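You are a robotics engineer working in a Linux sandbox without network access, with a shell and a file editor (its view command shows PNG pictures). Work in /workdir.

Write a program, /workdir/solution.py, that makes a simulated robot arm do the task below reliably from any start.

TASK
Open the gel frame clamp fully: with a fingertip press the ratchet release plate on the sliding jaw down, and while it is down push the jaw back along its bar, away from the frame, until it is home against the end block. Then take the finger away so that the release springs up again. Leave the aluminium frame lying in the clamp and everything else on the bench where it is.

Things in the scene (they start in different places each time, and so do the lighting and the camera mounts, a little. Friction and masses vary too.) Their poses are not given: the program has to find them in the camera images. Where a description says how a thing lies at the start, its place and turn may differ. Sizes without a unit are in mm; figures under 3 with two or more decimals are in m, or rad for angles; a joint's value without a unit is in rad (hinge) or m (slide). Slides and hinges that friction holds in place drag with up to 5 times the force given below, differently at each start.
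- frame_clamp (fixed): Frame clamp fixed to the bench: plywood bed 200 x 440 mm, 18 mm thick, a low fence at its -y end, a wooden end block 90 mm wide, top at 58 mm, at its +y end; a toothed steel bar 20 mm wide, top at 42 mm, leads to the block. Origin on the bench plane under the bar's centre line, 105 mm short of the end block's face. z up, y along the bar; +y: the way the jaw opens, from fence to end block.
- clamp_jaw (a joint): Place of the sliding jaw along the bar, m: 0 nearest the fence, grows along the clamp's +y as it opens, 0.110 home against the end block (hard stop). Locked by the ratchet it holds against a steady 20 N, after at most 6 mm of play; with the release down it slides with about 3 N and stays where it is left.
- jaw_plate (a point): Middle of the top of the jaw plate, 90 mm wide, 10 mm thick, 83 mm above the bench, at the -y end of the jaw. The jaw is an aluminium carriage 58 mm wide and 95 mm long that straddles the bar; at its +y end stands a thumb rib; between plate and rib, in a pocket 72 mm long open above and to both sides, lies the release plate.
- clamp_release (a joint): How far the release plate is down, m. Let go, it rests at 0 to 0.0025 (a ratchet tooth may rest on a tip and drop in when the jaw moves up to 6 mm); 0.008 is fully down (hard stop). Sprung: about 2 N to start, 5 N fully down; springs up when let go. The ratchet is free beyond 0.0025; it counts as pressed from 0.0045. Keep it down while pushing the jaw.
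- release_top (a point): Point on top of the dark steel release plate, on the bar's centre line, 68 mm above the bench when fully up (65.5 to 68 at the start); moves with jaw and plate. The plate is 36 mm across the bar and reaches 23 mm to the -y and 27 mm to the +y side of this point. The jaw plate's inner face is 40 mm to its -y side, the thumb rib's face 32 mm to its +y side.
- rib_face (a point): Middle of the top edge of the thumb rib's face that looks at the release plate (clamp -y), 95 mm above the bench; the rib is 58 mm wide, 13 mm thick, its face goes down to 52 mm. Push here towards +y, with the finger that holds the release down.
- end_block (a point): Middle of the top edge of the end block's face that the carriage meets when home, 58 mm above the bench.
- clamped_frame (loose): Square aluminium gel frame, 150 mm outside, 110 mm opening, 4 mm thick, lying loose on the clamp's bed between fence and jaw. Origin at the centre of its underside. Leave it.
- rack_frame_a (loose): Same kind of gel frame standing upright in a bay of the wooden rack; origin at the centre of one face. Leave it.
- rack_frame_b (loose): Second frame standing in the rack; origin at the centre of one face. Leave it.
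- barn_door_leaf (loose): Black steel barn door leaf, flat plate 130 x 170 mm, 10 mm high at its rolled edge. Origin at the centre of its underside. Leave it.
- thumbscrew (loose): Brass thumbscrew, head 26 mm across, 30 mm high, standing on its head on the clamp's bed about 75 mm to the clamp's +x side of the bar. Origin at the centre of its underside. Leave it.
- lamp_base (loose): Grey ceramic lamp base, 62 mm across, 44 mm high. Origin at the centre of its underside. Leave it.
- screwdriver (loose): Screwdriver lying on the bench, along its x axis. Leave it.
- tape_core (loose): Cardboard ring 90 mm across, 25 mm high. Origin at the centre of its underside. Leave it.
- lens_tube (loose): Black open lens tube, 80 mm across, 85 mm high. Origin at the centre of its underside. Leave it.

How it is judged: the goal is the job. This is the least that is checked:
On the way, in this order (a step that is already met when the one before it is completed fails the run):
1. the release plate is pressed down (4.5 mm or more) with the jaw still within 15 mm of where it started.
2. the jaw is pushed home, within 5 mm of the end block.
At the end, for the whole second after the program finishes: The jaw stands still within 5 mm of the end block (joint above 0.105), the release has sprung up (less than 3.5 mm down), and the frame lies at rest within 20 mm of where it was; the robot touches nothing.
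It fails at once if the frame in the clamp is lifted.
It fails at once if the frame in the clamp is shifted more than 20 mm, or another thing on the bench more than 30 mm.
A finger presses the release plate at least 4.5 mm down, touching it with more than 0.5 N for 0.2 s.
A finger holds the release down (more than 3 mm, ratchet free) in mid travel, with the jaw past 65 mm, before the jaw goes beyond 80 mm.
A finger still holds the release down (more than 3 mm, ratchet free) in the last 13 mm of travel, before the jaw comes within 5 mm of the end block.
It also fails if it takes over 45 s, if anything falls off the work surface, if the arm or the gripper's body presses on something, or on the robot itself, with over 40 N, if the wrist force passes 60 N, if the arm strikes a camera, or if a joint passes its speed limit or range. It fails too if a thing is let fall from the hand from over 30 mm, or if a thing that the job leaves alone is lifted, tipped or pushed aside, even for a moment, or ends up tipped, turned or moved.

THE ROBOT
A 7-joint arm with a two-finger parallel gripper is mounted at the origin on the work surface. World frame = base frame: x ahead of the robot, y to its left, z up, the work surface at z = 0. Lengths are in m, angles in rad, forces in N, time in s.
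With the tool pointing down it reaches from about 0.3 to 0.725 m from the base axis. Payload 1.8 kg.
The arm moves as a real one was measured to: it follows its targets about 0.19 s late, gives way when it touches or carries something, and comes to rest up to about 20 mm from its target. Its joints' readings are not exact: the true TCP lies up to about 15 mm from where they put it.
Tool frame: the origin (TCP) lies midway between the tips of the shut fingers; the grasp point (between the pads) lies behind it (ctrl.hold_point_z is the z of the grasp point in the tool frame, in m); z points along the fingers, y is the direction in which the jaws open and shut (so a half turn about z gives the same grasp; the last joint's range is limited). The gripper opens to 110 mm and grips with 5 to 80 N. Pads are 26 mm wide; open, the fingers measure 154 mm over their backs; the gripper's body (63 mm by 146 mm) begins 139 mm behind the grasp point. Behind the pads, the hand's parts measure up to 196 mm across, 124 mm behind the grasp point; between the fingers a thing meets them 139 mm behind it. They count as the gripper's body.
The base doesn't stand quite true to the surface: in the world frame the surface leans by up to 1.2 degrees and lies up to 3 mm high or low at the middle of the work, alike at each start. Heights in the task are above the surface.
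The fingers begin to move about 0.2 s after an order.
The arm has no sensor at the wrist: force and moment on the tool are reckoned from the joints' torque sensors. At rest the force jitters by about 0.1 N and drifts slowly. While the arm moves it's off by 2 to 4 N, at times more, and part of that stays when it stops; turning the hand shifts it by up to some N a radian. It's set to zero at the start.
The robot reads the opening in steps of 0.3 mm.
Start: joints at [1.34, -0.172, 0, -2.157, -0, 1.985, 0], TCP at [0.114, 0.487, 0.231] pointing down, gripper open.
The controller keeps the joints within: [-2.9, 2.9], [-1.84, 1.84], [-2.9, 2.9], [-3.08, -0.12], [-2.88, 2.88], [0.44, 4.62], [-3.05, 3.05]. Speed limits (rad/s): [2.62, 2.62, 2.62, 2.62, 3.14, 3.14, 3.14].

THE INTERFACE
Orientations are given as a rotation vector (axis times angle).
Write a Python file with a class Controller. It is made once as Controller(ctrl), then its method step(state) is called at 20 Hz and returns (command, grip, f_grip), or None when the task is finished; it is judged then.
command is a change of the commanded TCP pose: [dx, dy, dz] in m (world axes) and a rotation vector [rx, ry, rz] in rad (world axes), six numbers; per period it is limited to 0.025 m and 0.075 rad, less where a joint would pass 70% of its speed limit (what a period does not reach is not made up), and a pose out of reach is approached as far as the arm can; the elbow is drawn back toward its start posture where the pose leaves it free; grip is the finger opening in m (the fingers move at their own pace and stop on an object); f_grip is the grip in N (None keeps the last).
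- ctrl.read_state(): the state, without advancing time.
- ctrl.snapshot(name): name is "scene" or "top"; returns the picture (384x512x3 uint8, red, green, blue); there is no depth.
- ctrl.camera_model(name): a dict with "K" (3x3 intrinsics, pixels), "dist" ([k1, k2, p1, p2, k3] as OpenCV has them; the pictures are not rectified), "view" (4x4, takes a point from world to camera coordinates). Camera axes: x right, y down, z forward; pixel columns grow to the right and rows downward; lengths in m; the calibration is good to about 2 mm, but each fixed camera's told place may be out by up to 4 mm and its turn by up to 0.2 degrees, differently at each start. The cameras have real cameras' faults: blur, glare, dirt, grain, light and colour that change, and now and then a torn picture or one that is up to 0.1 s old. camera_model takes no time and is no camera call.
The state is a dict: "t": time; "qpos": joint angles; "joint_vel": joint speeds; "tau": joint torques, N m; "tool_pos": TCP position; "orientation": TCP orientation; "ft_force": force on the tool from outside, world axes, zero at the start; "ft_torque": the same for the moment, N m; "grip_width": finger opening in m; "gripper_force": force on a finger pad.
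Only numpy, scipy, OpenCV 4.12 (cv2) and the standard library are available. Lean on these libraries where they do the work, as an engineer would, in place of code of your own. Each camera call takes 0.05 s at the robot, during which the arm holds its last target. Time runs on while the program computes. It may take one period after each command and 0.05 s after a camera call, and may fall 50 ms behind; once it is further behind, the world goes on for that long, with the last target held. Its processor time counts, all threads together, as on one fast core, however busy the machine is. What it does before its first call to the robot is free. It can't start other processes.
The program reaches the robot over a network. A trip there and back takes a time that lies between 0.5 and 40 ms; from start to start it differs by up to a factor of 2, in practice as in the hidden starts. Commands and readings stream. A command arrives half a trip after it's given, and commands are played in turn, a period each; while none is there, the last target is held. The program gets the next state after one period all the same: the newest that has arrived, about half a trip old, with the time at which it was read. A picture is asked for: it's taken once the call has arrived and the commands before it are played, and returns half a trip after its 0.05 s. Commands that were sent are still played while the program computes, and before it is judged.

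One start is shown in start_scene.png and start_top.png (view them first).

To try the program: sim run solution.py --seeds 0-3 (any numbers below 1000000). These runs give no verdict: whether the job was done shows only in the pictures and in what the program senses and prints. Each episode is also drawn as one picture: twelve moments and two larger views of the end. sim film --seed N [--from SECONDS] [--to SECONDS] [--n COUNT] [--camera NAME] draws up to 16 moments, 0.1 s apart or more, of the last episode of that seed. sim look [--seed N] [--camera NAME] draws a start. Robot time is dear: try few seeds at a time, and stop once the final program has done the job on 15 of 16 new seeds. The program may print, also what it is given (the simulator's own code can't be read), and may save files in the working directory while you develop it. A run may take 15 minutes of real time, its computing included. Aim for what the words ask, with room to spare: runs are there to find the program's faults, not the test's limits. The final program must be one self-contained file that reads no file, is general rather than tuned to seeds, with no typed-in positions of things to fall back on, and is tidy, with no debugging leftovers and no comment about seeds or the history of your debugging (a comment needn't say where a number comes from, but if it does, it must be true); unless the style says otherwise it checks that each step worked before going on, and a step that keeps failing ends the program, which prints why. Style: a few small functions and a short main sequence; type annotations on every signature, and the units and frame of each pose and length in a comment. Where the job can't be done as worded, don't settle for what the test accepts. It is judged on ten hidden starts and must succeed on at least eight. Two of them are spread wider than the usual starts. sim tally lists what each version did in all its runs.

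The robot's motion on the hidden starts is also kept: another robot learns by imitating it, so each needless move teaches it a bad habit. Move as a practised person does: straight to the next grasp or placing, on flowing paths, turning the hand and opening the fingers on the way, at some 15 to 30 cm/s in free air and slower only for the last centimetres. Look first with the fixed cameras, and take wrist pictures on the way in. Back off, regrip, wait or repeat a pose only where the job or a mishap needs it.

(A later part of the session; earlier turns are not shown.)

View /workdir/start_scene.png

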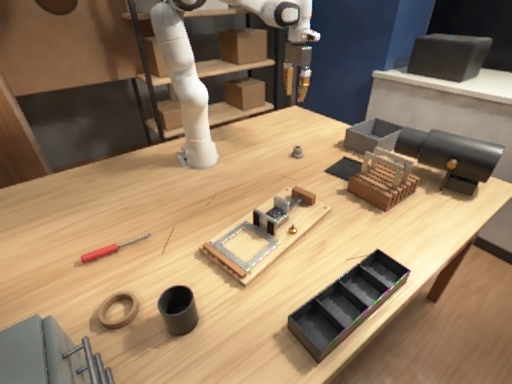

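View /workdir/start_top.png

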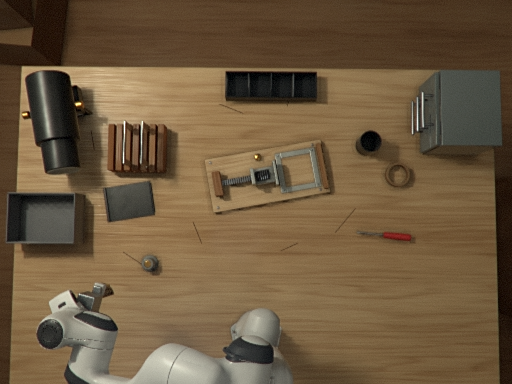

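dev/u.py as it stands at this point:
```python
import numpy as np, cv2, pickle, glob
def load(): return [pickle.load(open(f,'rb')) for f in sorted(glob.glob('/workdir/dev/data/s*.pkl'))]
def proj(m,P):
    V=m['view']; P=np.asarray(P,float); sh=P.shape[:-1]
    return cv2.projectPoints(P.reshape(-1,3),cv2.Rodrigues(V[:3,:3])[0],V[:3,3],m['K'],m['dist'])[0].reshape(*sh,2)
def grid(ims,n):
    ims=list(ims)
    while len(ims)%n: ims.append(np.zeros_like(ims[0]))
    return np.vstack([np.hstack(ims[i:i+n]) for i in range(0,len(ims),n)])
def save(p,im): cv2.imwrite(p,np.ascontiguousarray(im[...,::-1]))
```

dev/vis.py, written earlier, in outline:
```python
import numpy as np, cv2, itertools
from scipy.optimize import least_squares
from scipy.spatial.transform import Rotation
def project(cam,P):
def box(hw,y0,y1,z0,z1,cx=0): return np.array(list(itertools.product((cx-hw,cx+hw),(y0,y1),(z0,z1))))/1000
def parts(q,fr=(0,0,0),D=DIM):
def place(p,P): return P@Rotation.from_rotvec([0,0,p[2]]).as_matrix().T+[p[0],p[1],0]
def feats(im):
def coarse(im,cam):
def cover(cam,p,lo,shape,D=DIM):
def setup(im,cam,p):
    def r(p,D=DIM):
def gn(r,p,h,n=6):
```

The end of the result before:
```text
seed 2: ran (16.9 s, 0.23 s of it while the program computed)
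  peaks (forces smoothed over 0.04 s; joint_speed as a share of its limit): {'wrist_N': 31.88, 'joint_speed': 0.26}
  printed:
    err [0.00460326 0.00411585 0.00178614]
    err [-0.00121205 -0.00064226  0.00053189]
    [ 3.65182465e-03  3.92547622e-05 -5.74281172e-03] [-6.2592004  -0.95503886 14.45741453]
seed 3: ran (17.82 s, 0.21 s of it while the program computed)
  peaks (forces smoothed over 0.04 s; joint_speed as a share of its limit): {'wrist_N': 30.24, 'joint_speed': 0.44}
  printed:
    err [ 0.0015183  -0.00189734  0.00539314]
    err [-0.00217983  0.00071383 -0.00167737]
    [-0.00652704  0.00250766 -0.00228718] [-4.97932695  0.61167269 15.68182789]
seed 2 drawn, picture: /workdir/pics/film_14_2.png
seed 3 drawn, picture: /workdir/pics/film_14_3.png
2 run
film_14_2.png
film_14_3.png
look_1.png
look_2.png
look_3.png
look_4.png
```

View /workdir/pics/film_14_2.png

```bash
cd /workdir/dev; cat > show.py <<'E'
from u import *
from vis import *
import sys
np.set_printoptions(precision=1,suppress=True,linewidth=200)
ims=[]
for k in sys.argv[1:]:
    L=pickle.load(open(f'logs/l{k}.pkl','rb')); p=L['p']; R=Rotation.from_rotvec([0,0,p[2]]).as_matrix(); o=place(p,np.array([0,p[3]-.05,.068]))
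    print(p*1000)
    for i,(st,c,ph) in enumerate(L['log']):
        if i%3==0: print(ph,round(st['t'],2),(c-o)@R*1000,(st['tool_pos']-o)@R*1000,st['ft_force']@R,st['ft_torque']@R,np.degrees((Rotation.from_rotvec(st['orientation']).as_matrix()[:,2]@R)[:2]),round(st['grip_width']*1000,1))
    for st,sc,tp in L['pics'][1:]:
      for im,n in((sc,'scene'),(tp,'top')):
        uv=project(L['cams'][n],st['tool_pos']); a=uv.astype(int)-[40,55]
        z=cv2.resize(im[a[1]:a[1]+80,a[0]:a[0]+80],None,fx=6,fy=6,interpolation=cv2.INTER_CUBIC)
        cv2.circle(z,tuple(np.int32((uv-a+.5)*6)),3,(0,255,0),-1); ims.append(z)
save('/tmp/a.png',grid(ims[::2]+ims[1::2],4))
E
python3 show.py 00 01
```

View /tmp/a.png

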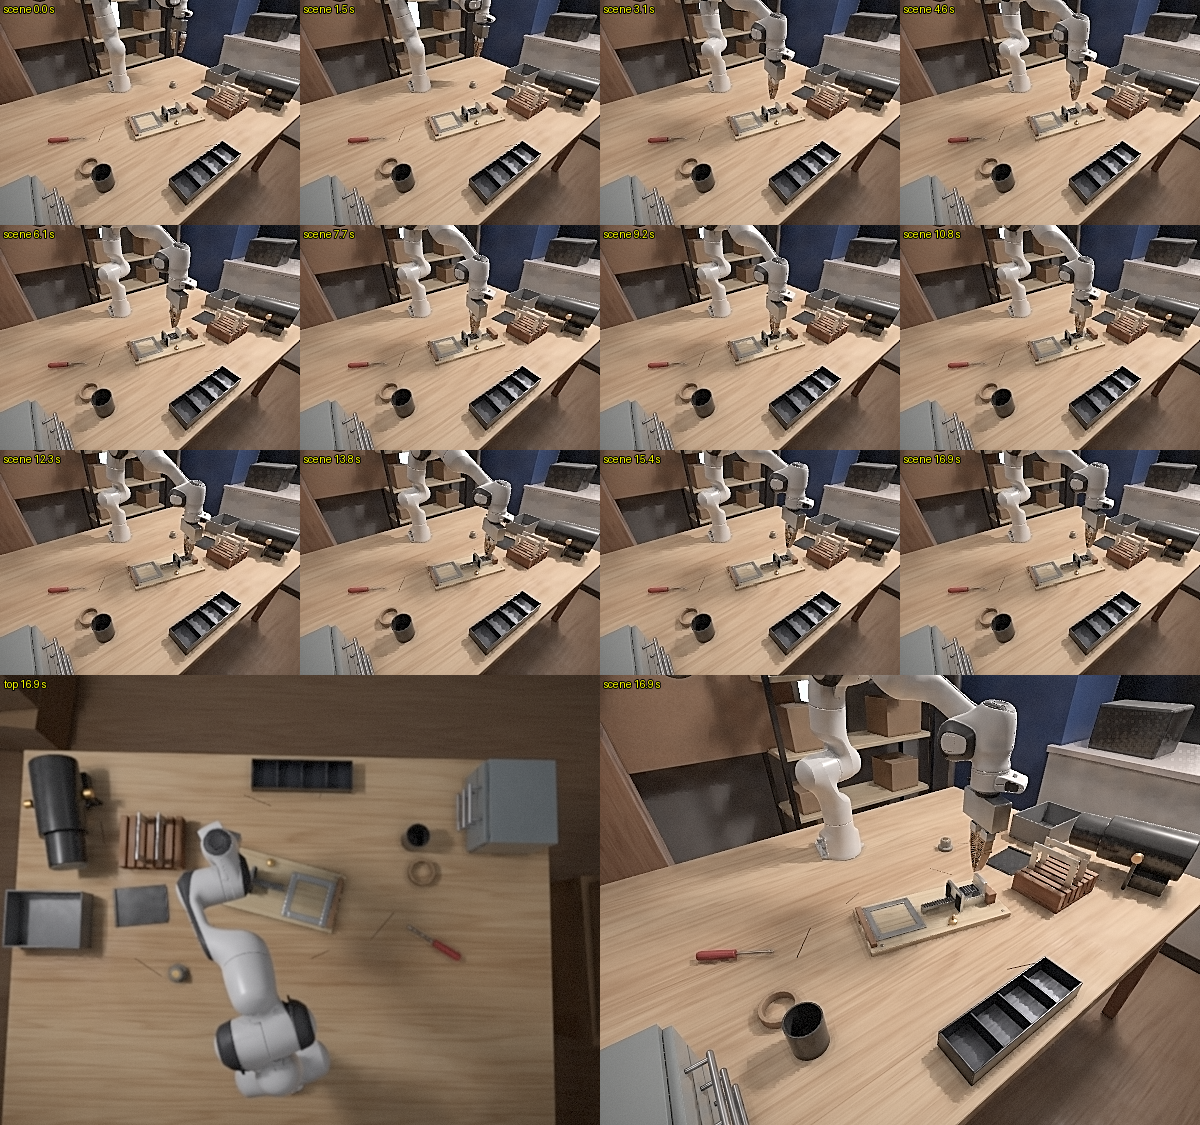

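```text
[545.8 -79.  240.2   8.   -2.6   2.3  -6.9]
0 0.0 [-284.2  694.3  162.7] [-284.2  694.3  162.7] [0. 0. 0.] [-0. -0. -0.] [-0. -0.] 110.5
0 0.56 [-283.2  692.   162.4] [-284.2  694.3  162.7] [-0.  -0.1 -0. ] [0. 0. 0.] [-0. -0.] 110.5
0 0.71 [-279.6  683.1  161.2] [-284.   694.2  162.7] [-0.1 -0.  -0.1] [-0.  0. -0.] [-0. -0.] 90.5
0 0.86 [-272.   664.4  158.5] [-282.3  692.9  162.2] [-0.7  0.5 -0.1] [0.  0.1 0. ] [-0.1 -0.1] 30.7
0 1.01 [-259.9  634.6  154.4] [-277.4  685.1  158.6] [-0.5  1.  -1. ] [ 0.1  0.1 -0. ] [-0.4 -0.4] 1.4
0 1.16 [-243.1  593.3  148.6] [-267.8  665.4  153.7] [-0.3  1.1 -1.6] [ 0.1  0.1 -0. ] [-1.  -0.8] 0.6
0 1.31 [-222.   541.5  141.3] [-251.9  632.1  149.4] [-0.4  1.5 -1.2] [0.2 0.  0. ] [-1.4 -1.2] 0.6
0 1.46 [-197.5  481.2  132.9] [-229.8  585.9  144.7] [-0.8  0.6 -1.1] [0.1 0.  0. ] [-1.6 -1.4] 0.6
0 1.61 [-170.4  414.8  123.6] [-204.2  528.   138.4] [-1.9  0.8 -0.8] [0.1 0.1 0.1] [-1.6 -1.5] 0.6
0 1.76 [-142.1  345.2  113.9] [-177.4  461.1  130.3] [-0.6  0.4 -0.1] [ 0.1 -0.   0. ] [-1.7 -1.4] 0.6
0 1.91 [-113.8  275.6  104.1] [-151.6  389.9  121.2] [-0.7  0.2 -1.5] [-0.1  0.   0. ] [-1.6 -0.9] 0.6
0 2.06 [-86.7 209.1  94.8] [-127.7  320.3  112. ] [ 0.3  0.4 -2. ] [-0.2 -0.   0. ] [-1.3 -0.1] 0.6
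0 2.21 [-62.2 148.8  86.4] [-108.1  256.9  102.2] [-1.3  0.2 -1.9] [-0.2  0.1  0.1] [-0.6  1.3] 0.6
0 2.36 [-41.1  97.   79.1] [-88.5 196.5  93.7] [-1.   0.1 -2.1] [-0.2  0.2  0. ] [0.2 2.1] 0.6
0 2.51 [-24.3  55.8  73.4] [-68.7 139.3  87.2] [-1.1 -0.6 -1.7] [-0.3  0.2  0. ] [0.8 1.9] 0.6
0 2.66 [-12.2  25.9  69.2] [-50.6  93.7  82.4] [-1.7 -0.4 -1.5] [-0.3  0.2  0.1] [1.  2.2] 0.6
0 2.81 [-4.6  7.2 66.6] [-34.4  56.2  78.8] [-0.8 -1.4 -0.7] [-0.3  0.1  0. ] [0.9 1.8] 0.6
0 2.96 [-0.9 -1.7 65.3] [-20.9  26.2  74.4] [-0.2 -0.7 -1.2] [-0.3  0.1  0. ] [0.7 0.8] 0.6
0 3.11 [-0. -4. 65.] [-11.8   7.1  68.6] [-0.  -0.5 -1.7] [-0.2  0.1  0. ] [ 0.3 -0.2] 0.6
1 3.26 [-0. -4. 65.] [-7.3 -2.  63.7] [-0.5 -0.9 -1.2] [-0.2  0.1  0. ] [-0.2 -0.8] 0.6
1 3.41 [-0. -4. 65.] [-5.  -3.8 61.5] [-1.3 -0.6 -1.1] [-0.1  0.1  0. ] [-0.3 -0.9] 0.6
1 3.56 [-0. -4. 65.] [-3.3 -3.1 61.1] [-1.5 -0.5 -0.9] [-0.1  0.2  0. ] [-0.2 -0.7] 0.6
1 3.71 [-0. -4. 65.] [-2.1 -2.6 60.6] [-1.9 -0.6 -1.3] [-0.2  0.2  0.1] [-0.1 -0.5] 0.6
1 3.86 [-0. -4. 65.] [-1.3 -2.  59.8] [-2.  -0.3 -1.2] [-0.2  0.2  0.1] [-0.1 -0.3] 0.6
2 4.01 [ 0.3 -4.9 67. ] [-0.5 -1.3 59.2] [-1.5 -0.3 -1.1] [-0.2  0.2  0.1] [ 0. -0.] 0.6
2 4.16 [ 0.2 -6.  69.2] [ 0.8 -1.  59.1] [-1.8 -0.2 -1.1] [-0.2  0.2  0.1] [0.1 0.2] 0.6
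2 4.31 [-0.6 -6.9 71.1] [ 2.7 -1.6 60.1] [-1.8  0.1 -1.2] [-0.1  0.2  0.1] [0.4 0.3] 0.6
2 4.46 [-1.9 -7.5 72.6] [ 4.2 -2.7 61.3] [-2.5  0.2 -0.9] [-0.1  0.3  0.1] [0.5 0.4] 0.6
2 4.61 [-3.5 -7.7 73.7] [ 4.3 -3.9 62.1] [-2.   0.2 -0.8] [-0.1  0.2  0.1] [0.5 0.4] 0.6
2 4.76 [-4.9 -7.5 74.5] [ 3.4 -4.8 63.1] [-2.1  0.7 -1.1] [-0.1  0.2  0.1] [0.5 0.5] 0.6
2 4.91 [-5.9 -7.1 74.8] [ 2.5 -5.2 64.6] [-2.   0.9 -1. ] [-0.1  0.2  0.1] [0.5 0.5] 0.6
2 5.06 [-6.7 -6.6 74.6] [ 2.1 -5.3 66. ] [-1.7  0.6 -1.3] [-0.1  0.2  0.1] [0.5 0.5] 0.6
3 5.34 [-6.9 -6.5 71.5] [ 1.9 -5.1 67. ] [-1.5  0.7 -1.6] [-0.1  0.2  0.1] [0.6 0.6] 0.6
3 5.49 [-6.9 -6.5 67. ] [ 1.9 -4.9 66.9] [-1.3  0.5 -1.4] [-0.2  0.2  0.1] [0.6 0.6] 0.6
3 5.64 [-6.9 -6.5 62.5] [ 1.5 -4.2 66. ] [-0.9  0.3 -1.2] [-0.2  0.1  0. ] [0.5 0.7] 0.6
3 5.79 [-6.9 -6.5 58. ] [-0.6 -2.9 63.6] [-0.2  0.1 -0.6] [-0.2  0.1 -0. ] [0.3 1. ] 0.6
3 5.94 [-6.9 -6.5 53.5] [-3.4 -1.3 60.4] [-0.4  0.1 -1. ] [-0.2  0.1  0. ] [-0.   1.2] 0.6
3 6.09 [-6.9 -6.5 49. ] [-5.4  0.  57.3] [-0.3  0.7 -0.6] [-0.1  0.1  0. ] [-0.2  1.4] 0.6
3 6.24 [-6.9 -6.5 44.5] [-5.9  0.3 53.4] [-0.6  0.7  0.2] [-0.1  0.1  0. ] [-0.2  1.4] 0.6
3 6.39 [-6.9 -6.5 40. ] [-6.   0.4 48.8] [-0.2  0.8 -0.2] [-0.1  0.1  0. ] [-0.2  1.5] 0.6
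3 6.54 [-6.9 -6.5 35.5] [-6.   0.4 44.1] [-0.4  0.8  0.4] [-0.1  0.1  0. ] [-0.2  1.4] 0.6
3 6.69 [-6.9 -6.5 31. ] [-6.   0.4 39.5] [-0.5  1.1  0.8] [-0.1  0.1  0. ] [-0.2  1.4] 0.6
3 6.84 [-6.9 -6.5 26.5] [-6.   0.3 35. ] [-1.   1.   0.4] [-0.1  0.1  0. ] [-0.2  1.4] 0.6
3 6.99 [-6.9 -6.5 22. ] [-6.   0.3 30.5] [-1.   0.5  0.3] [-0.1  0.1  0.1] [-0.2  1.4] 0.6
3 7.14 [-6.9 -6.5 17.5] [-6.1  0.3 26.1] [-1.3  0.1  0.1] [-0.1  0.1  0.1] [-0.2  1.4] 0.6
3 7.29 [-6.9 -6.5 13. ] [-6.1  0.2 21.6] [-1.2 -0.2  0. ] [-0.2  0.1  0. ] [-0.2  1.4] 0.6
3 7.44 [-6.9 -6.5  8.5] [-6.1  0.2 17.1] [-1.5  0.1 -0.3] [-0.2  0.2  0.1] [-0.2  1.4] 0.6
3 7.59 [-6.9 -6.5  4. ] [-6.1  0.1 12.6] [-1.1 -0.5 -0.3] [-0.2  0.1  0. ] [-0.2  1.4] 0.6
3 7.74 [-6.9 -6.5 -0.5] [-6.1  0.1  8.1] [-0.9 -0.3 -0.3] [-0.2  0.1  0. ] [-0.2  1.4] 0.6
3 7.89 [-6.9 -6.5 -5. ] [-6.   0.   4.9] [-1.4  0.2  1.8] [-0.1  0.3  0. ] [-0.2  1.4] 0.6
3 8.04 [-6.9 -6.5 -9.5] [-6.   0.   2.9] [-1.4  0.4  2.9] [-0.   0.4  0. ] [-0.2  1.4] 0.6
3 8.19 [ -6.9  -6.5 -14. ] [-5.9  0.1  0.2] [-1.9 -0.1  3.3] [-0.   0.4  0.1] [-0.1  1.4] 0.6
3 8.34 [ -6.9  -6.5 -18.5] [-5.8  0.  -1.8] [-3.4  0.8  9.5] [0.3 1.1 0.1] [-0.1  1.4] 0.6
3 8.49 [ -6.9  -6.5 -23. ] [-5.8 -0.  -1.9] [-3.8  1.  10. ] [0.4 1.1 0.1] [-0.   1.4] 0.6
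4 8.64 [ -6.9  -6.5 -23. ] [-5.7  0.  -2.1] [-4.6  1.5 12.9] [0.6 1.4 0.1] [0.  1.4] 0.6
4 8.79 [ -6.9  -6.5 -23. ] [-5.7 -0.  -2.2] [-4.6  1.7 13.9] [0.6 1.5 0.1] [0.  1.4] 0.6
4 8.94 [ -6.9  -6.5 -23. ] [-5.7 -0.  -2.3] [-4.8  1.8 14.6] [0.7 1.5 0.1] [0.  1.4] 0.6
5 9.23 [ -6.9  -2.5 -23. ] [-5.7 -0.  -2.3] [-5.   1.9 15.5] [0.7 1.6 0.1] [0.  1.4] 0.6
5 9.38 [ -6.9   3.5 -23. ] [-5.7  0.1 -2.3] [-5.4  0.9 15.1] [0.4 1.7 0.1] [-0.   1.4] 0.6
5 9.53 [ -6.9   9.5 -23. ] [-5.5  0.4 -2.3] [-6.  -0.9 15.6] [-0.2  1.9  0.1] [-0.1  1.1] 0.6
5 9.68 [ -6.9  15.5 -23. ] [-5.4  0.7 -2.3] [-6.1 -2.6 15. ] [-0.9  2.   0.1] [-0.2  0.7] 0.6
5 9.83 [ -6.9  21.5 -23. ] [-5.2  1.1 -2.2] [-6.1 -4.6 14.9] [-1.6  2.   0.1] [-0.1  0.3] 0.6
5 9.98 [ -6.9  27.5 -23. ] [-4.8  1.8 -2.2] [-6.1 -6.4 14.7] [-2.2  1.9  0.1] [ 0.1 -0.1] 0.6
5 10.13 [ -6.9  33.5 -23. ] [-4.6  2.7 -2.2] [-6.2 -7.5 14.7] [-2.5  1.9  0.1] [ 0.2 -0.4] 0.6
5 10.28 [ -6.9  39.5 -23. ] [-4.5  6.3 -2.3] [-6.2 -8.3 14.3] [-2.6  2.   0.1] [ 0.2 -0.5] 0.6
5 10.43 [ -6.9  45.5 -23. ] [-4.3 11.9 -2.4] [-6.7 -7.5 13.5] [-2.6  2.   0.1] [ 0.3 -0.5] 0.6
5 10.58 [ -6.9  51.5 -23. ] [-4.2 17.8 -2.5] [-6.2 -7.1 13.7] [-2.6  1.9  0.1] [ 0.3 -0.5] 0.6
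5 10.73 [ -6.9  57.5 -23. ] [-3.5 23.7 -2.6] [-4.9 -7.7 12.4] [-2.5  1.5  0.1] [ 0.4 -0.4] 0.6
5 10.88 [ -6.9  63.5 -23. ] [-1.5 30.1 -2.7] [-5.  -7.6 13.4] [-2.6  1.4  0.1] [ 0.6 -0.4] 0.6
5 11.03 [ -6.9  69.5 -23. ] [-0.2 36.5 -2.9] [-4.5 -7.7 13.1] [-2.6  1.4  0. ] [ 0.7 -0.4] 0.6
5 11.18 [ -6.9  75.5 -23. ] [ 0.  42.5 -3. ] [-4.1 -7.6 13.1] [-2.6  1.3  0. ] [ 0.7 -0.4] 0.6
5 11.33 [ -6.9  81.5 -23. ] [ 0.2 48.5 -3.1] [-4.4 -7.8 12.4] [-2.7  1.4  0. ] [ 0.7 -0.4] 0.6
5 11.48 [ -6.9  87.5 -23. ] [ 0.3 54.7 -3.2] [-5.  -7.5 12. ] [-2.7  1.4  0.1] [ 0.6 -0.4] 0.6
5 11.63 [ -6.9  93.5 -23. ] [ 0.4 60.9 -3.3] [-4.8 -7.4 12.6] [-2.6  1.3  0.1] [ 0.6 -0.4] 0.6
5 11.78 [ -6.9  99.5 -23. ] [ 0.6 67.2 -3.5] [-5.  -7.7 12.3] [-2.7  1.3  0.1] [ 0.6 -0.3] 0.6
5 11.93 [ -6.9 105.5 -23. ] [ 0.7 73.4 -3.6] [-4.  -7.3 12.1] [-2.6  1.3  0. ] [ 0.6 -0.3] 0.6
5 12.08 [ -6.9 111.5 -23. ] [ 0.8 79.7 -3.7] [-4.2 -7.7 12.2] [-2.7  1.3  0.1] [ 0.6 -0.3] 0.6
5 12.23 [ -6.9 117.5 -23. ] [ 1.  85.9 -3.8] [-4.  -7.8 12.1] [-2.7  1.2  0. ] [ 0.6 -0.3] 0.6
5 12.38 [ -6.9 123.5 -23. ] [ 1.1 92.1 -3.9] [-3.9 -7.9 12.6] [-2.6  1.2  0.1] [ 0.6 -0.3] 0.6
5 12.53 [ -6.9 129.5 -23. ] [ 1.2 98.3 -4.1] [-4.1 -7.3 12.3] [-2.6  1.2  0.1] [ 0.6 -0.2] 0.6
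5 12.68 [ -6.9 135.5 -23. ] [  1.4 104.6  -4.2] [-3.9 -7.7 11.9] [-2.7  1.2  0.1] [ 0.6 -0.2] 0.6
5 12.83 [ -6.9 141.5 -23. ] [  1.5 110.8  -4.3] [-4.4 -7.5 12.5] [-2.6  1.2  0.1] [ 0.6 -0.2] 0.6
5 12.98 [ -6.9 147.5 -23. ] [  1.8 117.   -4.4] [-3.1 -7.5 11. ] [-2.6  0.9  0.1] [ 0.6 -0.2] 0.6
5 13.13 [ -6.9 153.5 -23. ] [  2.7 120.4  -4.4] [ -3.6 -10.4  10.6] [-3.8  1.   0.1] [ 0.7 -0.5] 0.6
5 13.28 [ -6.9 159.5 -23. ] [  2.8 120.6  -4.4] [ -3.9 -12.1  11.4] [-4.3  1.1  0.1] [ 0.8 -0.7] 0.6
5 13.43 [ -6.9 165.5 -23. ] [  2.9 120.7  -4.3] [ -3.8 -14.4  10.8] [-5.1  1.1  0.1] [ 0.8 -1.1] 0.6
5 13.58 [ -6.9 171.5 -23. ] [  2.9 120.9  -4.2] [ -3.9 -16.6  10.4] [-5.8  1.1  0.1] [ 0.9 -1.4] 0.6
5 13.73 [ -6.9 177.5 -23. ] [  3. 121.  -4.] [ -3.9 -19.1  10.6] [-6.6  1.2  0.1] [ 0.9 -1.7] 0.6
5 13.88 [ -6.9 183.5 -23. ] [  3.1 121.1  -3.9] [ -4.  -21.5  10.6] [-7.3  1.2  0.1] [ 0.9 -2.1] 0.6
5 14.03 [ -6.9 189.5 -23. ] [  3.2 121.2  -3.8] [ -4.2 -24.   10.3] [-8.   1.3  0.2] [ 0.9 -2.4] 0.6
6 14.18 [ -6.9 191.5 -23. ] [  3.3 121.2  -3.8] [ -4.4 -26.3  10.2] [-8.7  1.3  0.2] [ 0.9 -2.7] 0.6
6 14.33 [ -6.9 191.5 -23. ] [  3.3 121.2  -3.7] [ -4.2 -27.    9.9] [-9.   1.3  0.2] [ 0.9 -2.9] 0.6
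7 14.62 [ -6.3 187.2 -22.2] [  3.3 121.2  -3.7] [ -4.1 -27.    9.9] [-8.9  1.3  0.2] [ 0.9 -3. ] 0.6
7 14.77 [ -1.8 154.4 -15.9] [  3.3 121.   -3.6] [ -3.8 -24.5   9.5] [-8.1  1.1  0.2] [ 0.9 -3. ] 0.6
7 14.92 [  2.7 121.5  -9.5] [  3.2 120.1  -3.5] [ -1.7 -10.3   6.5] [-3.5  0.4  0.1] [ 1. -3.] 0.6
7 15.07 [  3.3 117.2  -8.6] [  3.1 119.5  -3.4] [-1.9  0.2  2.2] [-0.2  0.3  0.1] [ 1.1 -2.2] 0.6
7 15.22 [  3.3 117.2  -4. ] [  3.  118.7  -3.2] [-1.8  1.7  2.6] [0.5 0.4 0. ] [ 0.9 -1.3] 0.6
7 15.37 [  3.3 117.2  10.1] [  3.  118.7  -2.7] [-2.   1.3  2.3] [0.2 0.4 0.1] [ 0.7 -1.1] 0.6
7 15.52 [  3.3 117.2  31.3] [  3.1 118.6   0.3] [-1.9  1.1  0.3] [0.2 0.6 0. ] [ 0.3 -1. ] 0.6
7 15.67 [  3.3 117.2  52.5] [  4.5 117.6   8.7] [ 0.1  0.3 -2.1] [-0.1  0.1  0. ] [-0.1 -0.9] 0.6
7 15.82 [  3.3 117.2  66.7] [  6.6 116.2  25.7] [ 0.3 -0.8 -1.3] [-0.1  0.  -0. ] [-0.2 -1. ] 0.6
7 15.97 [  3.3 117.2  71.2] [  8.2 115.5  47. ] [-0.1 -0.8 -0.1] [-0.1  0.   0. ] [-0.1 -1. ] 0.6
7 16.12 [  3.3 117.2  71.3] [  8.4 115.3  62.2] [-1.2 -0.6 -0.9] [-0.2  0.1  0. ] [ 0.2 -1.1] 0.6
7 16.27 [  3.3 117.2  71.3] [  7.7 115.4  66.5] [-1.2 -0.4 -0.8] [-0.1  0.2  0. ] [ 0.2 -1.1] 0.6
[ 542.5   94.5 -241.4   35.9  -10.5    3.8   -3.9]
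0 0.0 [-509.4  292.8  162.7] [-509.4  292.8  162.7] [0. 0. 0.] [-0.  0. -0.] [-0. -0.] 110.5
0 0.59 [-507.7  291.8  162.4] [-509.4  292.8  162.7] [ 0.  -0.1 -0. ] [-0.  0. -0.] [-0. -0.] 110.5
0 0.74 [-501.2  288.   161.2] [-509.3  292.8  162.7] [-0.1  0.1  0. ] [-0.  0. -0.] [-0. -0.] 93.4
0 0.89 [-487.6  280.1  158.5] [-507.5  292.7  162.6] [-0.6 -0.1  0.3] [ 0.  0. -0.] [-0. -0.] 34.2
0 1.04 [-465.8  267.4  154.4] [-501.   290.5  160.2] [-1.  -0.2  1.1] [ 0.1  0.  -0. ] [-0.1 -0.3] 1.7
0 1.19 [-435.7  249.9  148.6] [-486.   283.2  155.1] [-1.4 -0.5  1.5] [ 0.1 -0.  -0.1] [-0.4 -1. ] 0.6
0 1.34 [-398.   227.9  141.3] [-461.7  270.4  149.8] [-1.1  0.6  0.2] [ 0.1  0.  -0. ] [-0.7 -1.4] 0.6
0 1.49 [-354.   202.2  132.9] [-427.1  252.7  144.3] [-0.4 -0.1 -0.5] [ 0.1  0.1 -0.1] [-0.8 -1.5] 0.6
0 1.64 [-305.5  174.   123.6] [-384.8  229.4  137.5] [-0.7 -0.6  0. ] [ 0.1  0.  -0.1] [-0.9 -1.5] 0.6
0 1.79 [-254.7  144.4  113.9] [-337.3  201.5  129.3] [-1.2 -0.3 -0.6] [ 0.1  0.  -0.1] [-0.9 -1.4] 0.6
0 1.94 [-203.9  114.8  104.1] [-287.3  170.7  120.1] [-0.6  0.5 -0. ] [ 0. -0.  0.] [-1.  -1.1] 0.6
0 2.09 [-155.5   86.6   94.8] [-237.7  138.6  111.4] [-0.3 -0.8 -0.8] [ 0.  -0.1 -0.1] [-1.1 -0.6] 0.6
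0 2.24 [-111.4   60.9   86.4] [-191.8  107.1  104.2] [-1.2  0.3  0.9] [-0.1 -0.2 -0. ] [-1.1  0.3] 0.6
0 2.39 [-73.7  38.9  79.1] [-149.8   76.3   94.3] [ 0.4 -0.9  0.1] [-0.1 -0.1 -0. ] [-0.9  0.8] 0.6
0 2.54 [-43.6  21.4  73.4] [-108.7   47.2   86.3] [-0.1 -0.4 -1.5] [-0.2  0.   0. ] [-0.2  0.4] 0.6
0 2.69 [-21.8   8.7  69.2] [-74.   25.3  80.3] [ 0.3 -1.2  0.8] [-0.1 -0.1 -0.1] [0.1 0.1] 0.6
0 2.84 [-8.2  0.8 66.6] [-46.5   9.7  75. ] [ 0.3 -0.8 -0.5] [-0.1 -0.  -0. ] [ 0.1 -0.2] 0.6
0 2.99 [-1.7 -3.  65.3] [-25.9  -1.9  70. ] [ 0.8 -0.6 -1.1] [-0.1  0.  -0. ] [ 0.  -0.5] 0.6
0 3.14 [-0. -4. 65.] [-12.3  -9.1  66.3] [ 0.8 -1.  -0.5] [-0.1 -0.  -0. ] [ 0.  -0.8] 0.6
1 3.29 [ 0. -4. 65.] [ -5.7 -11.4  64.1] [ 0.9 -1.   0.1] [-0.  -0.  -0.1] [ 0. -1.] 0.6
1 3.44 [ 0. -4. 65.] [ -3.7 -10.7  63.3] [ 0.9 -0.9  0.3] [-0.   0.  -0.1] [ 0.1 -1.1] 0.6
1 3.59 [ 0. -4. 65.] [-3.6 -9.6 63.3] [ 1.2 -1.3  0.7] [ 0.   0.  -0.1] [ 0.1 -1.1] 0.6
1 3.74 [ 0. -4. 65.] [-3.5 -9.2 63.4] [ 1.1 -1.3  0.7] [ 0.   0.  -0.1] [ 0. -1.] 0.6
1 3.89 [ 0. -4. 65.] [-3.5 -9.1 63.3] [ 1.1 -1.3  0.8] [ 0.  -0.  -0.1] [ 0. -1.] 0.6
2 4.04 [ 1.3 -2.2 65.7] [-3.5 -9.  63.1] [ 1.1 -1.4  0.9] [-0.  -0.  -0.1] [-0.  -0.9] 0.6
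2 4.19 [ 2.5 -0.5 66.3] [-3.2 -8.3 63.4] [ 0.9 -1.5  1. ] [-0.  -0.  -0.1] [ 0.  -0.9] 0.6
2 4.34 [ 3.4  0.6 66.6] [-2.  -6.6 64.5] [ 1.5 -1.2  0.9] [-0.   0.  -0.1] [ 0.1 -0.8] 0.6
2 4.49 [ 3.7  1.1 66.6] [-0.5 -4.8 65.2] [ 1.7 -0.4  1.2] [-0.  0. -0.] [ 0.3 -0.7] 0.6
2 4.64 [ 3.6  1.1 66.5] [ 0.7 -3.7 65.3] [ 1.6 -0.5  1.6] [-0. -0. -0.] [ 0.3 -0.7] 0.6
2 4.79 [ 3.2  0.9 66.5] [ 1.2 -3.2 64.9] [ 1.7 -0.5  1.5] [-0. -0. -0.] [ 0.3 -0.7] 0.6
2 4.94 [ 2.8  0.6 66.6] [ 1.1 -3.1 64.7] [ 1.8 -0.6  1.5] [-0.1 -0.  -0. ] [ 0.3 -0.7] 0.6
2 5.09 [ 2.4  0.3 66.7] [ 1.  -3.1 64.5] [ 1.9 -0.4  1.6] [-0.1 -0.  -0. ] [ 0.2 -0.7] 0.6
3 5.39 [ 2.3  0.2 63.8] [ 1.  -3.1 64.3] [ 1.7 -0.5  1.6] [-0.1 -0.  -0. ] [ 0.2 -0.6] 0.6
3 5.54 [ 2.3  0.2 59.3] [ 1.  -3.1 64.3] [ 1.6 -0.5  1.8] [-0.1 -0.  -0. ] [ 0.2 -0.6] 0.6
3 5.69 [ 2.3  0.2 54.8] [ 0.4 -3.3 62.7] [ 1.8 -0.2  2.1] [-0.1 -0.1 -0. ] [ 0.  -0.7] 0.6
3 5.84 [ 2.3  0.2 50.3] [-0.3 -3.8 59.2] [ 1.4 -0.5  2.4] [-0.1 -0.1 -0. ] [-0.2 -0.8] 0.6
3 5.99 [ 2.3  0.2 45.8] [ 0.4 -3.8 54.9] [ 0.8 -0.3  2.2] [-0.1 -0.1 -0. ] [-0.3 -0.9] 0.6
3 6.14 [ 2.3  0.2 41.3] [ 1.4 -3.6 50.5] [ 0.8 -0.   1.8] [-0.1 -0.1  0. ] [-0.3 -1. ] 0.6
3 6.29 [ 2.3  0.2 36.8] [ 2.4 -3.4 46.3] [ 1.4 -0.4  1.5] [-0.  -0.1 -0. ] [-0.3 -1. ] 0.6
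3 6.44 [ 2.3  0.2 32.3] [ 3.  -3.3 41.8] [ 1.1 -0.5  1.3] [-0.  -0.1 -0. ] [-0.3 -1.1] 0.6
3 6.59 [ 2.3  0.2 27.8] [ 3.2 -3.3 37.3] [ 0.5 -0.7  0.8] [-0. -0. -0.] [-0.3 -1.1] 0.6
3 6.74 [ 2.3  0.2 23.3] [ 3.2 -3.4 32.7] [ 0.9 -0.4  0.5] [-0. -0. -0.] [-0.3 -1.1] 0.6
3 6.89 [ 2.3  0.2 18.8] [ 3.2 -3.4 28.2] [ 1.1 -0.3  0.9] [-0. -0. -0.] [-0.3 -1.1] 0.6
3 7.04 [ 2.3  0.2 14.3] [ 3.2 -3.4 23.8] [ 0.5 -0.5  0.9] [-0.  -0.1 -0. ] [-0.3 -1.1] 0.6
3 7.19 [2.3 0.2 9.8] [ 3.2 -3.4 19.3] [ 0.1 -0.4  1.2] [-0.  -0.1 -0. ] [-0.3 -1.1] 0.6
3 7.34 [2.3 0.2 5.3] [ 3.2 -3.4 14.8] [-0.7 -0.3  0.8] [-0.  -0.1 -0. ] [-0.3 -1.1] 0.6
3 7.49 [2.3 0.2 0.8] [ 3.2 -3.4 10.2] [-0.6  0.   0.7] [-0.  -0.1 -0. ] [-0.3 -1.1] 0.6
3 7.64 [ 2.3  0.2 -3.7] [ 3.3 -3.4  5.7] [-0.5 -0.4  0.7] [-0.  -0.1 -0. ] [-0.3 -1.1] 0.6
3 7.79 [ 2.3  0.2 -8.2] [ 3.3 -3.4  1.2] [-0.8 -0.3  1.8] [-0.   0.1 -0. ] [-0.3 -1.1] 0.6
3 7.94 [  2.3   0.2 -12.7] [ 3.4 -3.3 -1. ] [-1.1 -1.   3.3] [-0.1  0.3 -0.1] [-0.3 -1.1] 0.6
3 8.09 [  2.3   0.2 -17.2] [ 3.3 -3.3 -2.8] [-1.2 -0.8  4.4] [-0.2  0.3 -0. ] [-0.3 -1. ] 0.6
3 8.24 [  2.3   0.2 -21.7] [ 3.5 -3.2 -5.3] [-3.  -1.6 11.2] [-0.5  1.  -0. ] [-0.2 -1. ] 0.6
3 8.39 [  2.3   0.2 -26.2] [ 3.5 -3.2 -5.3] [-3.3 -1.9 11.1] [-0.5  1.  -0. ] [-0.2 -0.9] 0.6
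4 8.54 [  2.3   0.2 -29.2] [ 3.5 -3.1 -5.5] [-3.8 -2.2 13.6] [-0.6  1.3 -0. ] [-0.2 -0.9] 0.6
4 8.69 [  2.3   0.2 -29.2] [ 3.6 -3.1 -5.7] [-4.6 -2.8 16.2] [-0.8  1.6 -0. ] [-0.2 -0.8] 0.6
4 8.84 [  2.3   0.2 -29.2] [ 3.5 -3.1 -5.7] [-4.5 -2.8 16.6] [-0.8  1.6 -0. ] [-0.2 -0.8] 0.6
4 8.99 [  2.3   0.2 -29.2] [ 3.5 -3.1 -5.7] [-4.5 -2.8 16.9] [-0.8  1.6 -0. ] [-0.2 -0.8] 0.6
5 9.29 [  2.3   6.2 -29.2] [ 3.5 -3.1 -5.8] [-4.5 -3.  17.1] [-0.8  1.6 -0. ] [-0.2 -0.7] 0.6
5 9.44 [  2.3  12.2 -29.2] [ 3.4 -2.8 -5.8] [-3.8 -5.3 17.2] [-1.6  1.4 -0. ] [-0.2 -0.7] 0.6
5 9.59 [  2.3  18.2 -29.2] [ 3.4 -2.4 -5.8] [-3.1 -7.6 17. ] [-2.3  1.1 -0. ] [-0.2 -0.7] 0.6
5 9.74 [  2.3  24.2 -29.2] [ 3.3 -1.7 -5.7] [-1.9 -9.3 16.1] [-3.   0.7  0. ] [-0.2 -0.7] 0.6
5 9.89 [  2.3  30.2 -29.2] [ 3.5  0.2 -5.7] [-1.3 -9.7 14.3] [-2.9  0.5 -0. ] [-0.1 -0.6] 0.6
5 10.04 [  2.3  36.2 -29.2] [ 3.8  5.2 -5.7] [-0.9 -9.4 14.1] [-2.8  0.3 -0. ] [ 0.1 -0.4] 0.6
5 10.19 [  2.3  42.2 -29.2] [ 4.2 11.3 -5.9] [ -1.3 -10.5  15. ] [-3.1  0.8 -0. ] [ 0.2 -0.4] 0.6
5 10.34 [  2.3  48.2 -29.2] [ 4.2 15.2 -6. ] [ -1.6 -11.3  14.9] [-3.4  0.9 -0. ] [ 0.2 -0.3] 0.6
5 10.49 [  2.3  54.2 -29.2] [ 4.3 19.6 -6. ] [ -2.  -12.   14.5] [-3.4  0.9 -0. ] [ 0.2 -0.2] 0.6
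5 10.64 [  2.3  60.2 -29.2] [ 4.4 25.5 -6.1] [ -1.7 -11.6  14.7] [-3.4  0.9 -0. ] [ 0.3 -0.2] 0.6
5 10.79 [  2.3  66.2 -29.2] [ 4.5 32.1 -6.2] [ -1.7 -11.3  15.2] [-3.4  1.  -0. ] [ 0.4 -0.1] 0.6
5 10.94 [  2.3  72.2 -29.2] [ 4.6 38.7 -6.3] [ -1.6 -11.8  14.8] [-3.4  1.  -0.1] [ 0.5 -0. ] 0.6
5 11.09 [  2.3  78.2 -29.2] [ 4.7 44.7 -6.3] [ -1.3 -11.8  15.2] [-3.4  1.  -0.1] [ 0.5 -0. ] 0.6
5 11.24 [  2.3  84.2 -29.2] [ 4.7 50.5 -6.4] [ -1.7 -11.6  15.5] [-3.4  0.9 -0. ] [ 0.5 -0. ] 0.6
5 11.39 [  2.3  90.2 -29.2] [ 4.8 56.3 -6.5] [ -1.9 -11.8  15.6] [-3.4  0.8 -0.1] [ 0.5 -0.1] 0.6
5 11.54 [  2.3  96.2 -29.2] [ 4.9 62.2 -6.5] [ -1.8 -12.   15.3] [-3.4  0.8 -0.1] [ 0.5 -0.1] 0.6
5 11.69 [  2.3 102.2 -29.2] [ 4.9 68.1 -6.6] [ -1.5 -11.9  15. ] [-3.4  0.8 -0.1] [ 0.5 -0.1] 0.6
5 11.84 [  2.3 108.2 -29.2] [ 5.  73.9 -6.7] [ -0.9 -11.3  15.3] [-3.4  0.8 -0. ] [ 0.5 -0.1] 0.6
5 11.99 [  2.3 114.2 -29.2] [ 5.1 79.8 -6.7] [ -0.9 -11.3  15.8] [-3.4  0.7 -0. ] [ 0.5 -0.2] 0.6
5 12.14 [  2.3 120.2 -29.2] [ 5.2 85.7 -6.8] [ -0.8 -11.1  14.7] [-3.4  0.8  0. ] [ 0.5 -0.2] 0.6
5 12.29 [  2.3 126.2 -29.2] [ 5.2 91.5 -6.9] [ -0.5 -11.3  14.6] [-3.5  0.7 -0. ] [ 0.4 -0.2] 0.6
5 12.44 [  2.3 132.2 -29.2] [ 5.3 91.6 -6.8] [ -0.4 -14.6  15.2] [-4.6  0.8  0. ] [ 0.3 -0.7] 0.6
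5 12.59 [  2.3 138.2 -29.2] [ 5.3 91.7 -6.7] [ -0.7 -17.   15.8] [-5.2  0.8  0.1] [ 0.1 -1.2] 0.6
5 12.74 [  2.3 144.2 -29.2] [ 5.4 91.6 -6.6] [ -0.8 -19.2  16.5] [-5.9  0.8  0.2] [-0.  -1.6] 0.6
5 12.89 [  2.3 150.2 -29.2] [ 5.4 91.5 -6.5] [ -1.2 -21.5  16.9] [-6.5  0.8  0.2] [-0.2 -2.1] 0.6
5 13.04 [  2.3 156.2 -29.2] [ 5.4 91.5 -6.4] [ -1.1 -23.7  17.1] [-7.1  0.9  0.2] [-0.4 -2.6] 0.6
6 13.19 [  2.3 160.2 -29.2] [ 5.4 91.3 -6.3] [ -1.5 -26.1  17.6] [-7.7  0.9  0.3] [-0.5 -3.1] 0.6
6 13.34 [  2.3 160.2 -29.2] [ 5.4 91.2 -6.2] [ -1.6 -27.5  18.2] [-8.2  0.9  0.3] [-0.7 -3.6] 0.6
7 13.49 [  2.3 159.5 -29.1] [ 5.4 91.  -6.1] [ -1.9 -27.7  18.4] [-8.2  1.   0.3] [-0.8 -3.8] 0.6
7 13.79 [  3.3 136.9 -23.5] [ 5.4 91.  -6.1] [ -2.  -27.5  18.2] [-8.1  1.   0.3] [-0.8 -3.9] 0.6
7 13.94 [  4.9  98.9 -14.1] [ 5.7 90.4 -6.1] [ -4.  -20.4  15.6] [-5.9  1.7  0.2] [-0.8 -3.9] 0.6
7 14.09 [  5.4  87.  -11.1] [ 5.8 89.6 -6.3] [-2.7 -6.7  9.4] [-1.7  1.2  0.1] [-0.9 -3.6] 0.6
7 14.24 [ 5.4 87.  -9. ] [ 6.5 89.3 -6.1] [-2.6 -0.3  6. ] [ 0.3  1.3 -0.1] [-0.7 -2. ] 0.6
7 14.39 [ 5.4 87.   1.9] [ 6.4 89.3 -6.1] [-2. -0.  5.] [ 0.3  1.  -0.1] [-0.6 -1.3] 0.6
7 14.54 [ 5.4 87.  21.4] [ 6.8 89.5 -4.8] [-2. -1.  3.] [-0.1  1.  -0.1] [-0.4 -1.2] 0.6
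7 14.69 [ 5.4 87.  43.5] [10.  90.1  2.2] [ 0.9 -0.2 -1.2] [ 0.1  0.1 -0. ] [ 0.1 -0.9] 0.6
7 14.84 [ 5.4 87.  60.6] [12.1 89.3 16.2] [ 0.2 -1.  -2. ] [-0.   0.1 -0.1] [ 0.6 -0.6] 0.6
7 14.99 [ 5.4 87.  68.2] [12.2 88.5 37. ] [-0.2 -0.2 -0.5] [-0.1  0.1  0. ] [ 0.7 -0.5] 0.6
7 15.14 [ 5.4 87.  68.9] [12.3 88.5 55.9] [-0.8 -0.3  0.5] [-0.  0. -0.] [ 0.9 -0.4] 0.6
7 15.29 [ 5.4 87.  68.9] [11.9 88.3 64.2] [-0.6 -0.4  0. ] [-0.   0.1 -0. ] [ 1.  -0.3] 0.6
```

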